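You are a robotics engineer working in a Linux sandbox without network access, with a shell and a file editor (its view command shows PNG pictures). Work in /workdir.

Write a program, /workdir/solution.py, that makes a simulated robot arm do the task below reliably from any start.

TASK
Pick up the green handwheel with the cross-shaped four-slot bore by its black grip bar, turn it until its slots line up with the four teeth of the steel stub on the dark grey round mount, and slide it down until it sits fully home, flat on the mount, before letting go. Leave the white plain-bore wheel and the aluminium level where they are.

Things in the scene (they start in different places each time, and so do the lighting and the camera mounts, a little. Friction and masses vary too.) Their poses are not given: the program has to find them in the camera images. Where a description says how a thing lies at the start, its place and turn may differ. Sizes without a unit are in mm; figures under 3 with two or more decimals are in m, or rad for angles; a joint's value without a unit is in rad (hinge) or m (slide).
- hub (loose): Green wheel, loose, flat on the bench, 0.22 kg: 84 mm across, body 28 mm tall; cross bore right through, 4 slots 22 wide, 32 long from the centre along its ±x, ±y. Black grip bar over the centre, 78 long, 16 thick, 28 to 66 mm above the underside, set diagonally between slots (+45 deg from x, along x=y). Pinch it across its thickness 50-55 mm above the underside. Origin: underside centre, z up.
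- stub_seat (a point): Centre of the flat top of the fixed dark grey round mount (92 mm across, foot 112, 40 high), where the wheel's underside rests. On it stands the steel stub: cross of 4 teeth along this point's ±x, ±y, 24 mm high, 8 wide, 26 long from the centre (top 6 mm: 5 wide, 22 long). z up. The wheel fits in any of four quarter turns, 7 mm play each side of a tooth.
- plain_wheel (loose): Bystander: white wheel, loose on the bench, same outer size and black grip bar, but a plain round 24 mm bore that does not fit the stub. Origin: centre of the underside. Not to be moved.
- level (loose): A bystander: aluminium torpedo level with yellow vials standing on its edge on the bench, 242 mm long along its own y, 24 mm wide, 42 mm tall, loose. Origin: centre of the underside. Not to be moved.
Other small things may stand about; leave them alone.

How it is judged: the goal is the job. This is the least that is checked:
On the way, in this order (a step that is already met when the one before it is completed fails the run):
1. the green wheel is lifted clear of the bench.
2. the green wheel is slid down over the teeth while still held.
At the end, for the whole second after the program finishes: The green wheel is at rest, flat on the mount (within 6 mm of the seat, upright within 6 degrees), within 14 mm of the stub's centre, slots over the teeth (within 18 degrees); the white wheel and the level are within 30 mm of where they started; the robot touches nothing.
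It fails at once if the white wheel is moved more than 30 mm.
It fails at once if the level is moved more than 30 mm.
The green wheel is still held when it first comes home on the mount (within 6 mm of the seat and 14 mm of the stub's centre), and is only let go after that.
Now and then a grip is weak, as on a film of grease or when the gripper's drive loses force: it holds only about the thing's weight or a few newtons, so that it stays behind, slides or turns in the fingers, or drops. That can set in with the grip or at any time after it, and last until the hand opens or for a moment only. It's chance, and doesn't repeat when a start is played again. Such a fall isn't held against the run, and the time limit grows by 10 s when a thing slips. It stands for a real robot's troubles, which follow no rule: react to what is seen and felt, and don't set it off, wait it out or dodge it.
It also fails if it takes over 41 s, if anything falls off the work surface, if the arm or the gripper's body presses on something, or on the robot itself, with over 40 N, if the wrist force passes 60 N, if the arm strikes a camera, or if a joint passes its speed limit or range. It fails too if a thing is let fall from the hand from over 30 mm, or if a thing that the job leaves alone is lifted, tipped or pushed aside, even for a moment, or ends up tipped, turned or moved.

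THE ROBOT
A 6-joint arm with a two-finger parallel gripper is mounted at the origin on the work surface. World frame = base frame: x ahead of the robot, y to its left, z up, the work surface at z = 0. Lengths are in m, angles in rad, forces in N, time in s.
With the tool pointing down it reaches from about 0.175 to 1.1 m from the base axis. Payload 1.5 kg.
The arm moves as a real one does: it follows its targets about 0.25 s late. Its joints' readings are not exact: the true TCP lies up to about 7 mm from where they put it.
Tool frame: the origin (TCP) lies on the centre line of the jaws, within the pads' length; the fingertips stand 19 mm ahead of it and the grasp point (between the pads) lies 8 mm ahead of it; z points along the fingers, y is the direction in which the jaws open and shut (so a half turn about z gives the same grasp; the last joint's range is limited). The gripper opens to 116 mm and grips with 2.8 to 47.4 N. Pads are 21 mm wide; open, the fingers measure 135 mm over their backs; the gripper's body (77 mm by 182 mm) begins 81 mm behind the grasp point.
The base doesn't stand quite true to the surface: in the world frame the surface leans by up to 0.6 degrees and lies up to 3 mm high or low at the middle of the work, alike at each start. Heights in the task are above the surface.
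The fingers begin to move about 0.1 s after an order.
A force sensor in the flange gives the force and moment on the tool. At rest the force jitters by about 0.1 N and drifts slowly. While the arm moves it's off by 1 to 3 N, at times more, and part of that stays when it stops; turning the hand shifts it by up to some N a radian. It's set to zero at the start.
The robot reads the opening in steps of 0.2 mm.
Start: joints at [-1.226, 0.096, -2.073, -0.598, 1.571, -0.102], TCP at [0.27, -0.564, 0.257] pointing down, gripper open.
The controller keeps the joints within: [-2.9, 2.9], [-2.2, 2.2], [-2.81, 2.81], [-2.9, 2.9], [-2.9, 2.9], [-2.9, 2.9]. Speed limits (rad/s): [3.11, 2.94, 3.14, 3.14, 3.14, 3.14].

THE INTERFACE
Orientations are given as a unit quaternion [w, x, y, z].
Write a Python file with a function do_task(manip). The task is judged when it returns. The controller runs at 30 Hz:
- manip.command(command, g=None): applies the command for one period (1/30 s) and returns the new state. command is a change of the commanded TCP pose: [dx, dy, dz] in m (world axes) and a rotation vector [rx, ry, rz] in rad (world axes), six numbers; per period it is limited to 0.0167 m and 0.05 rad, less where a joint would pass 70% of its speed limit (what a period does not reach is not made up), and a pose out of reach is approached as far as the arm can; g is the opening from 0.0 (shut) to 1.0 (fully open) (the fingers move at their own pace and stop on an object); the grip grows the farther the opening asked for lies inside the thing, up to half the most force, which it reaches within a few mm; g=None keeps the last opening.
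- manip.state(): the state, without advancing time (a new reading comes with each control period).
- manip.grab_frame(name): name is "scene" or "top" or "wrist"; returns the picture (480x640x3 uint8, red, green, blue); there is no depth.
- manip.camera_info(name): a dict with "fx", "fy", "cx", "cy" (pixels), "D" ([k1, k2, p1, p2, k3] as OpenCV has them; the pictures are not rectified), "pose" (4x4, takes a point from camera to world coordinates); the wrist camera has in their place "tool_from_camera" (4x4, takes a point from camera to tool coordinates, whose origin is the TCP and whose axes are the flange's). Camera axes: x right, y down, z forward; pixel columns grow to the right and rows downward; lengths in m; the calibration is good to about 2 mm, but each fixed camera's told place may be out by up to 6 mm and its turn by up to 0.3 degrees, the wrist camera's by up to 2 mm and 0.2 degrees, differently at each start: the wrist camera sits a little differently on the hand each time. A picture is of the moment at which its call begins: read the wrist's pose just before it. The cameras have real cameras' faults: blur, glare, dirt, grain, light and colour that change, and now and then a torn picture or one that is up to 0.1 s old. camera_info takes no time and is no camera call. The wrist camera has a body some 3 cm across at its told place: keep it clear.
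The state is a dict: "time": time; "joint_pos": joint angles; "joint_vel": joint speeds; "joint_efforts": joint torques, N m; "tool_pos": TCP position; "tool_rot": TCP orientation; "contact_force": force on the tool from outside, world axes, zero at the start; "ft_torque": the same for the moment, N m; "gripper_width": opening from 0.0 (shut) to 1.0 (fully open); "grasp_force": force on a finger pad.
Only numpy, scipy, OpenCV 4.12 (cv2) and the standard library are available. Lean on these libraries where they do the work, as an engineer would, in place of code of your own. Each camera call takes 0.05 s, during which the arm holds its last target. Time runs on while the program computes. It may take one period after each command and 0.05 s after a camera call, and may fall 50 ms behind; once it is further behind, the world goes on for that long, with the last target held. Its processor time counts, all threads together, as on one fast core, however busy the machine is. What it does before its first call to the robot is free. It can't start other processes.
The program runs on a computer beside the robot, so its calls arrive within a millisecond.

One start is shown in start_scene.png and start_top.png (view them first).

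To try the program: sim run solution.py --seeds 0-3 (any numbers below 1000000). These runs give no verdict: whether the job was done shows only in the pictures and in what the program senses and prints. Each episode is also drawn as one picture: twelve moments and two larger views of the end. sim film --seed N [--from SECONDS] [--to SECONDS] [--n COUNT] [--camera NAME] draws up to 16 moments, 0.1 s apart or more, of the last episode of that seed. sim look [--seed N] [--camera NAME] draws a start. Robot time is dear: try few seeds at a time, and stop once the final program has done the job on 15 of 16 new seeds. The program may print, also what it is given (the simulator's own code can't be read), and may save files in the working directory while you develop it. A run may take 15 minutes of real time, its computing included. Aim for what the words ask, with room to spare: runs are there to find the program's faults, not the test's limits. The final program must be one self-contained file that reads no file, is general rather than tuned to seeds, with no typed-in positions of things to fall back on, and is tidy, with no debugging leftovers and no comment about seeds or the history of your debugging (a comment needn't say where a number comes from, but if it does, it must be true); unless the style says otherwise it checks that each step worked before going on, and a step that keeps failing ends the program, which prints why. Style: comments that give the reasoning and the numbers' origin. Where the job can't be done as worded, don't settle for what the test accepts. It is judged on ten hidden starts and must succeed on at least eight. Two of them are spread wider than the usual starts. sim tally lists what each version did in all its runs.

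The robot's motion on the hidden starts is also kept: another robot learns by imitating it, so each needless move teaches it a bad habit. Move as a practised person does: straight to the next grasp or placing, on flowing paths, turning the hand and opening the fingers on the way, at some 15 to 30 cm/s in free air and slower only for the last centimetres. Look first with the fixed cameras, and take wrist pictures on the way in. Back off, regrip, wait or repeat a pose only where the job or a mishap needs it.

View /workdir/start_scene.png

View /workdir/start_top.png

```bash
cd /workdir; ls -la; sim --help; sim run --help; sim look --help; sim film --help; nproc; python3 -c "import cv2,scipy,numpy;print(cv2.__version__,scipy.__version__,numpy.__version__)"
```

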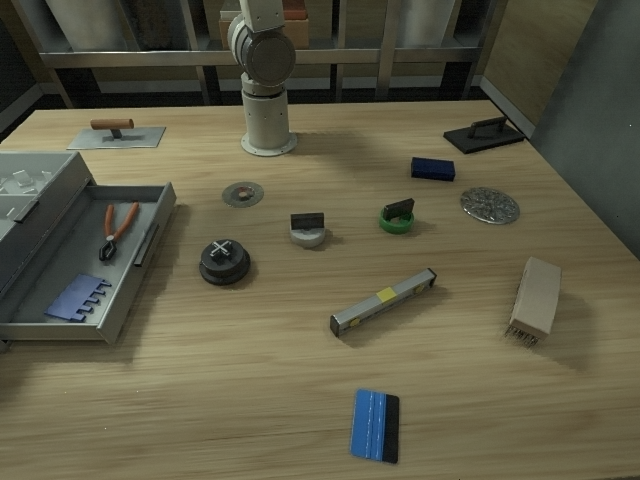

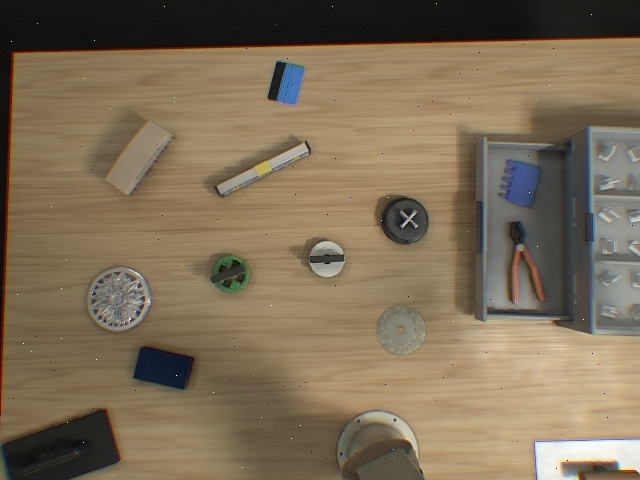

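```text
total 688
drwxr-xr-x  3 agent agent   4096 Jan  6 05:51 .
drwxr-xr-x 23 root  root    4096 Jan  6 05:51 ..
drwxr-xr-x  2 agent agent   4096 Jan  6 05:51 pics
-rw-r--r--  1 agent agent 365693 Jan  1  1970 start_scene.png
-rw-r--r--  1 agent agent 322176 Jan  1  1970 start_top.png
usage: sim [-h] {run,look,film,tally} ...

positional arguments:
  {run,look,film,tally}

options:
  -h, --help            show this help message and exit
usage: sim run [-h] [--seeds SEEDS] [--film] program

positional arguments:
  program

options:
  -h, --help     show this help message and exit
  --seeds SEEDS
  --film
usage: sim look [-h] [--seed SEED] [--camera CAMERA]

options:
  -h, --help       show this help message and exit
  --seed SEED
  --camera CAMERA
usage: sim film [-h] [--seed SEED] [--from START] [--to STOP] [--n N]
                [--camera CAMERA]

options:
  -h, --help       show this help message and exit
  --seed SEED
  --from START
  --to STOP
  --n N
  --camera CAMERA
4
4.12.0 1.16.1 2.3.5
```

```bash
cd /workdir; mkdir -p dev; cat > dev/probe.py <<'E'
import numpy as np, cv2, pickle, time, glob
def do_task(manip):
    s=manip.state(); d={'state':s}
    for n in ['top','scene','wrist']:
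        d[n+'_info']=manip.camera_info(n)
        d[n]=[manip.grab_frame(n) for _ in range(3)]
    k=len(glob.glob('/workdir/dev/probe_*.pkl'))
    pickle.dump(d,open('/workdir/dev/probe_%d_%d.pkl'%(k,int(time.time()*1000)%100000),'wb'))
    print(s)
    for n in ['top','scene','wrist']: print(n,d[n+'_info'])
E
sim run dev/probe.py --seeds 0-1; ls dev pics; sim look --seed 2; sim look --seed 2 --camera top
```

```text
seed 0: ran (1.75 s)
  peaks (forces smoothed over 0.04 s; joint_speed as a share of its limit): {'wrist_N': 0.02, 'joint_speed': 0.0}
  printed:
    {'time': 0.0, 'joint_pos': array([-1.22650412,  0.09601207, -2.073832  , -0.59747459,  1.57079991,
           -0.10250592]), 'joint_vel': array([ 5.07835181e-04, -3.06295281e-04, -9.36089877e-04, -7.15278980e-04,
           -1.01940973e-03, -8.29717282e-06]), 'joint_efforts': array([ 8.56229029e-02, -2.04271710e+01,  1.64421722e+01, -2.38230534e+00,
           -1.86857833e-03,  4.32662243e-03]), 'tool_pos': array([ 0.26986852, -0.5632391 ,  0.25668479]), 'tool_rot': array([-4.86467963e-04,  8.46191263e-01, -5.32878718e-01, -6.18101565e-04]), 'contact_force': array([0., 0., 0.]), 'ft_torque': array([-6.07075705e-05, -8.54174912e-04,  5.16699287e-04]), 'grasp_force': 0.0, 'gripper_width': 1.0006033442509914}
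    top {'fx': 494.19, 'fy': 494.19, 'cx': 316.42, 'cy': 217.2, 'D': array([0., 0., 0., 0., 0.]), 'pose': array([[ 1.10223865e-02, -9.91891477e-01,  1.26608869e-01,
             4.04590627e-01],
           [-9.99938458e-01, -1.10932280e-02,  1.45565080e-04,
             1.18892420e-01],
           [ 1.26011629e-03, -1.26602682e-01, -9.91952707e-01,
             1.20266861e+00],
           [ 0.00000000e+00,  0.00000000e+00,  0.00000000e+00,
             1.00000000e+00]])}
    scene {'fx': 348.66666666666663, 'fy': 348.66666666666663, 'cx': 319.8333333333333, 'cy': 239.83333333333334, 'D': array([0., 0., 0., 0., 0.]), 'pose': array([[ 0.122897  ,  0.73552664, -0.66625587,  1.04483248],
           [ 0.99240811, -0.08787676,  0.08604544,  0.0492423 ],
           [ 0.00474031, -0.67177246, -0.74074239,  0.6078566 ],
           [ 0.        ,  0.        ,  0.        ,  1.        ]])}
    wrist {'fx': 490.5, 'fy': 490.5, 'cx': 316.42, 'cy': 217.2, 'D': array([-0.,  0.,  0.,  0.,  0.]), 'tool_from_camera': array([[-6.68887025e-04, -9.72529330e-01, -2.32779414e-01,
             7.00439068e-02],
           [ 9.99999636e-01, -7.73805324e-04,  3.59402878e-04,
            -1.30541367e-02],
           [-5.29655790e-04, -2.32779089e-01,  9.72529493e-01,
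            -1.59963461e-01],
           [ 0.00000000e+00,  0.00000000e+00,  0.00000000e+00,
             1.00000000e+00]])}
seed 1: ran (1.75 s)
  peaks (forces smoothed over 0.04 s; joint_speed as a share of its limit): {'wrist_N': 0.02, 'joint_speed': 0.0}
  printed:
    {'time': 0.0, 'joint_pos': array([-1.22650141,  0.09601455, -2.07383577, -0.59747728,  1.57080068,
           -0.10249877]), 'joint_vel': array([-0.00017837,  0.00017743, -0.00078973, -0.00034359,  0.00089009,
            0.00085754]), 'joint_efforts': array([ 8.79401847e-02, -2.04411836e+01,  1.64474611e+01, -2.38071840e+00,
            9.93977357e-03,  1.00033289e-02]), 'tool_pos': array([ 0.26986975, -0.56323703,  0.25668153]), 'tool_rot': array([-4.87862983e-04,  8.46190076e-01, -5.32880600e-01, -6.19269151e-04]), 'contact_force': array([0., 0., 0.]), 'ft_torque': array([0.00990037, 0.00659987, 0.00373057]), 'grasp_force': 0.0, 'gripper_width': 1.0006033442509914}
    top {'fx': 494.19, 'fy': 494.19, 'cx': 316.42, 'cy': 217.2, 'D': array([0., 0., 0., 0., 0.]), 'pose': array([[ 0.01432023, -0.99129905,  0.13084771,  0.40388724],
           [-0.99952428, -0.01776673, -0.02521039,  0.13954399],
           [ 0.02731577, -0.13042444, -0.99108189,  1.18453084],
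           [ 0.        ,  0.        ,  0.        ,  1.        ]])}
    scene {'fx': 348.66666666666663, 'fy': 348.66666666666663, 'cx': 319.8333333333333, 'cy': 239.83333333333334, 'D': array([0., 0., 0., 0., 0.]), 'pose': array([[ 0.10813455,  0.76941688, -0.62952727,  1.02898489],
           [ 0.99404165, -0.09242004,  0.05779051,  0.06999098],
           [-0.01371594, -0.63202548, -0.77482622,  0.60832175],
           [ 0.        ,  0.        ,  0.        ,  1.        ]])}
    wrist {'fx': 490.5, 'fy': 490.5, 'cx': 316.42, 'cy': 217.2, 'D': array([-0.,  0.,  0.,  0.,  0.]), 'tool_from_camera': array([[-6.68887025e-04, -9.72529330e-01, -2.32779414e-01,
             7.00439722e-02],
           [ 9.99999636e-01, -7.73805324e-04,  3.59402878e-04,
            -1.30547418e-02],
           [-5.29655790e-04, -2.32779089e-01,  9.72529493e-01,
            -1.59963209e-01],
           [ 0.00000000e+00,  0.00000000e+00,  0.00000000e+00,
             1.00000000e+00]])}
2 run
dev:
probe.py
probe_0_41025.pkl
probe_1_41234.pkl

pics:
picture: /workdir/pics/look_1.png
picture: /workdir/pics/look_2.png
```

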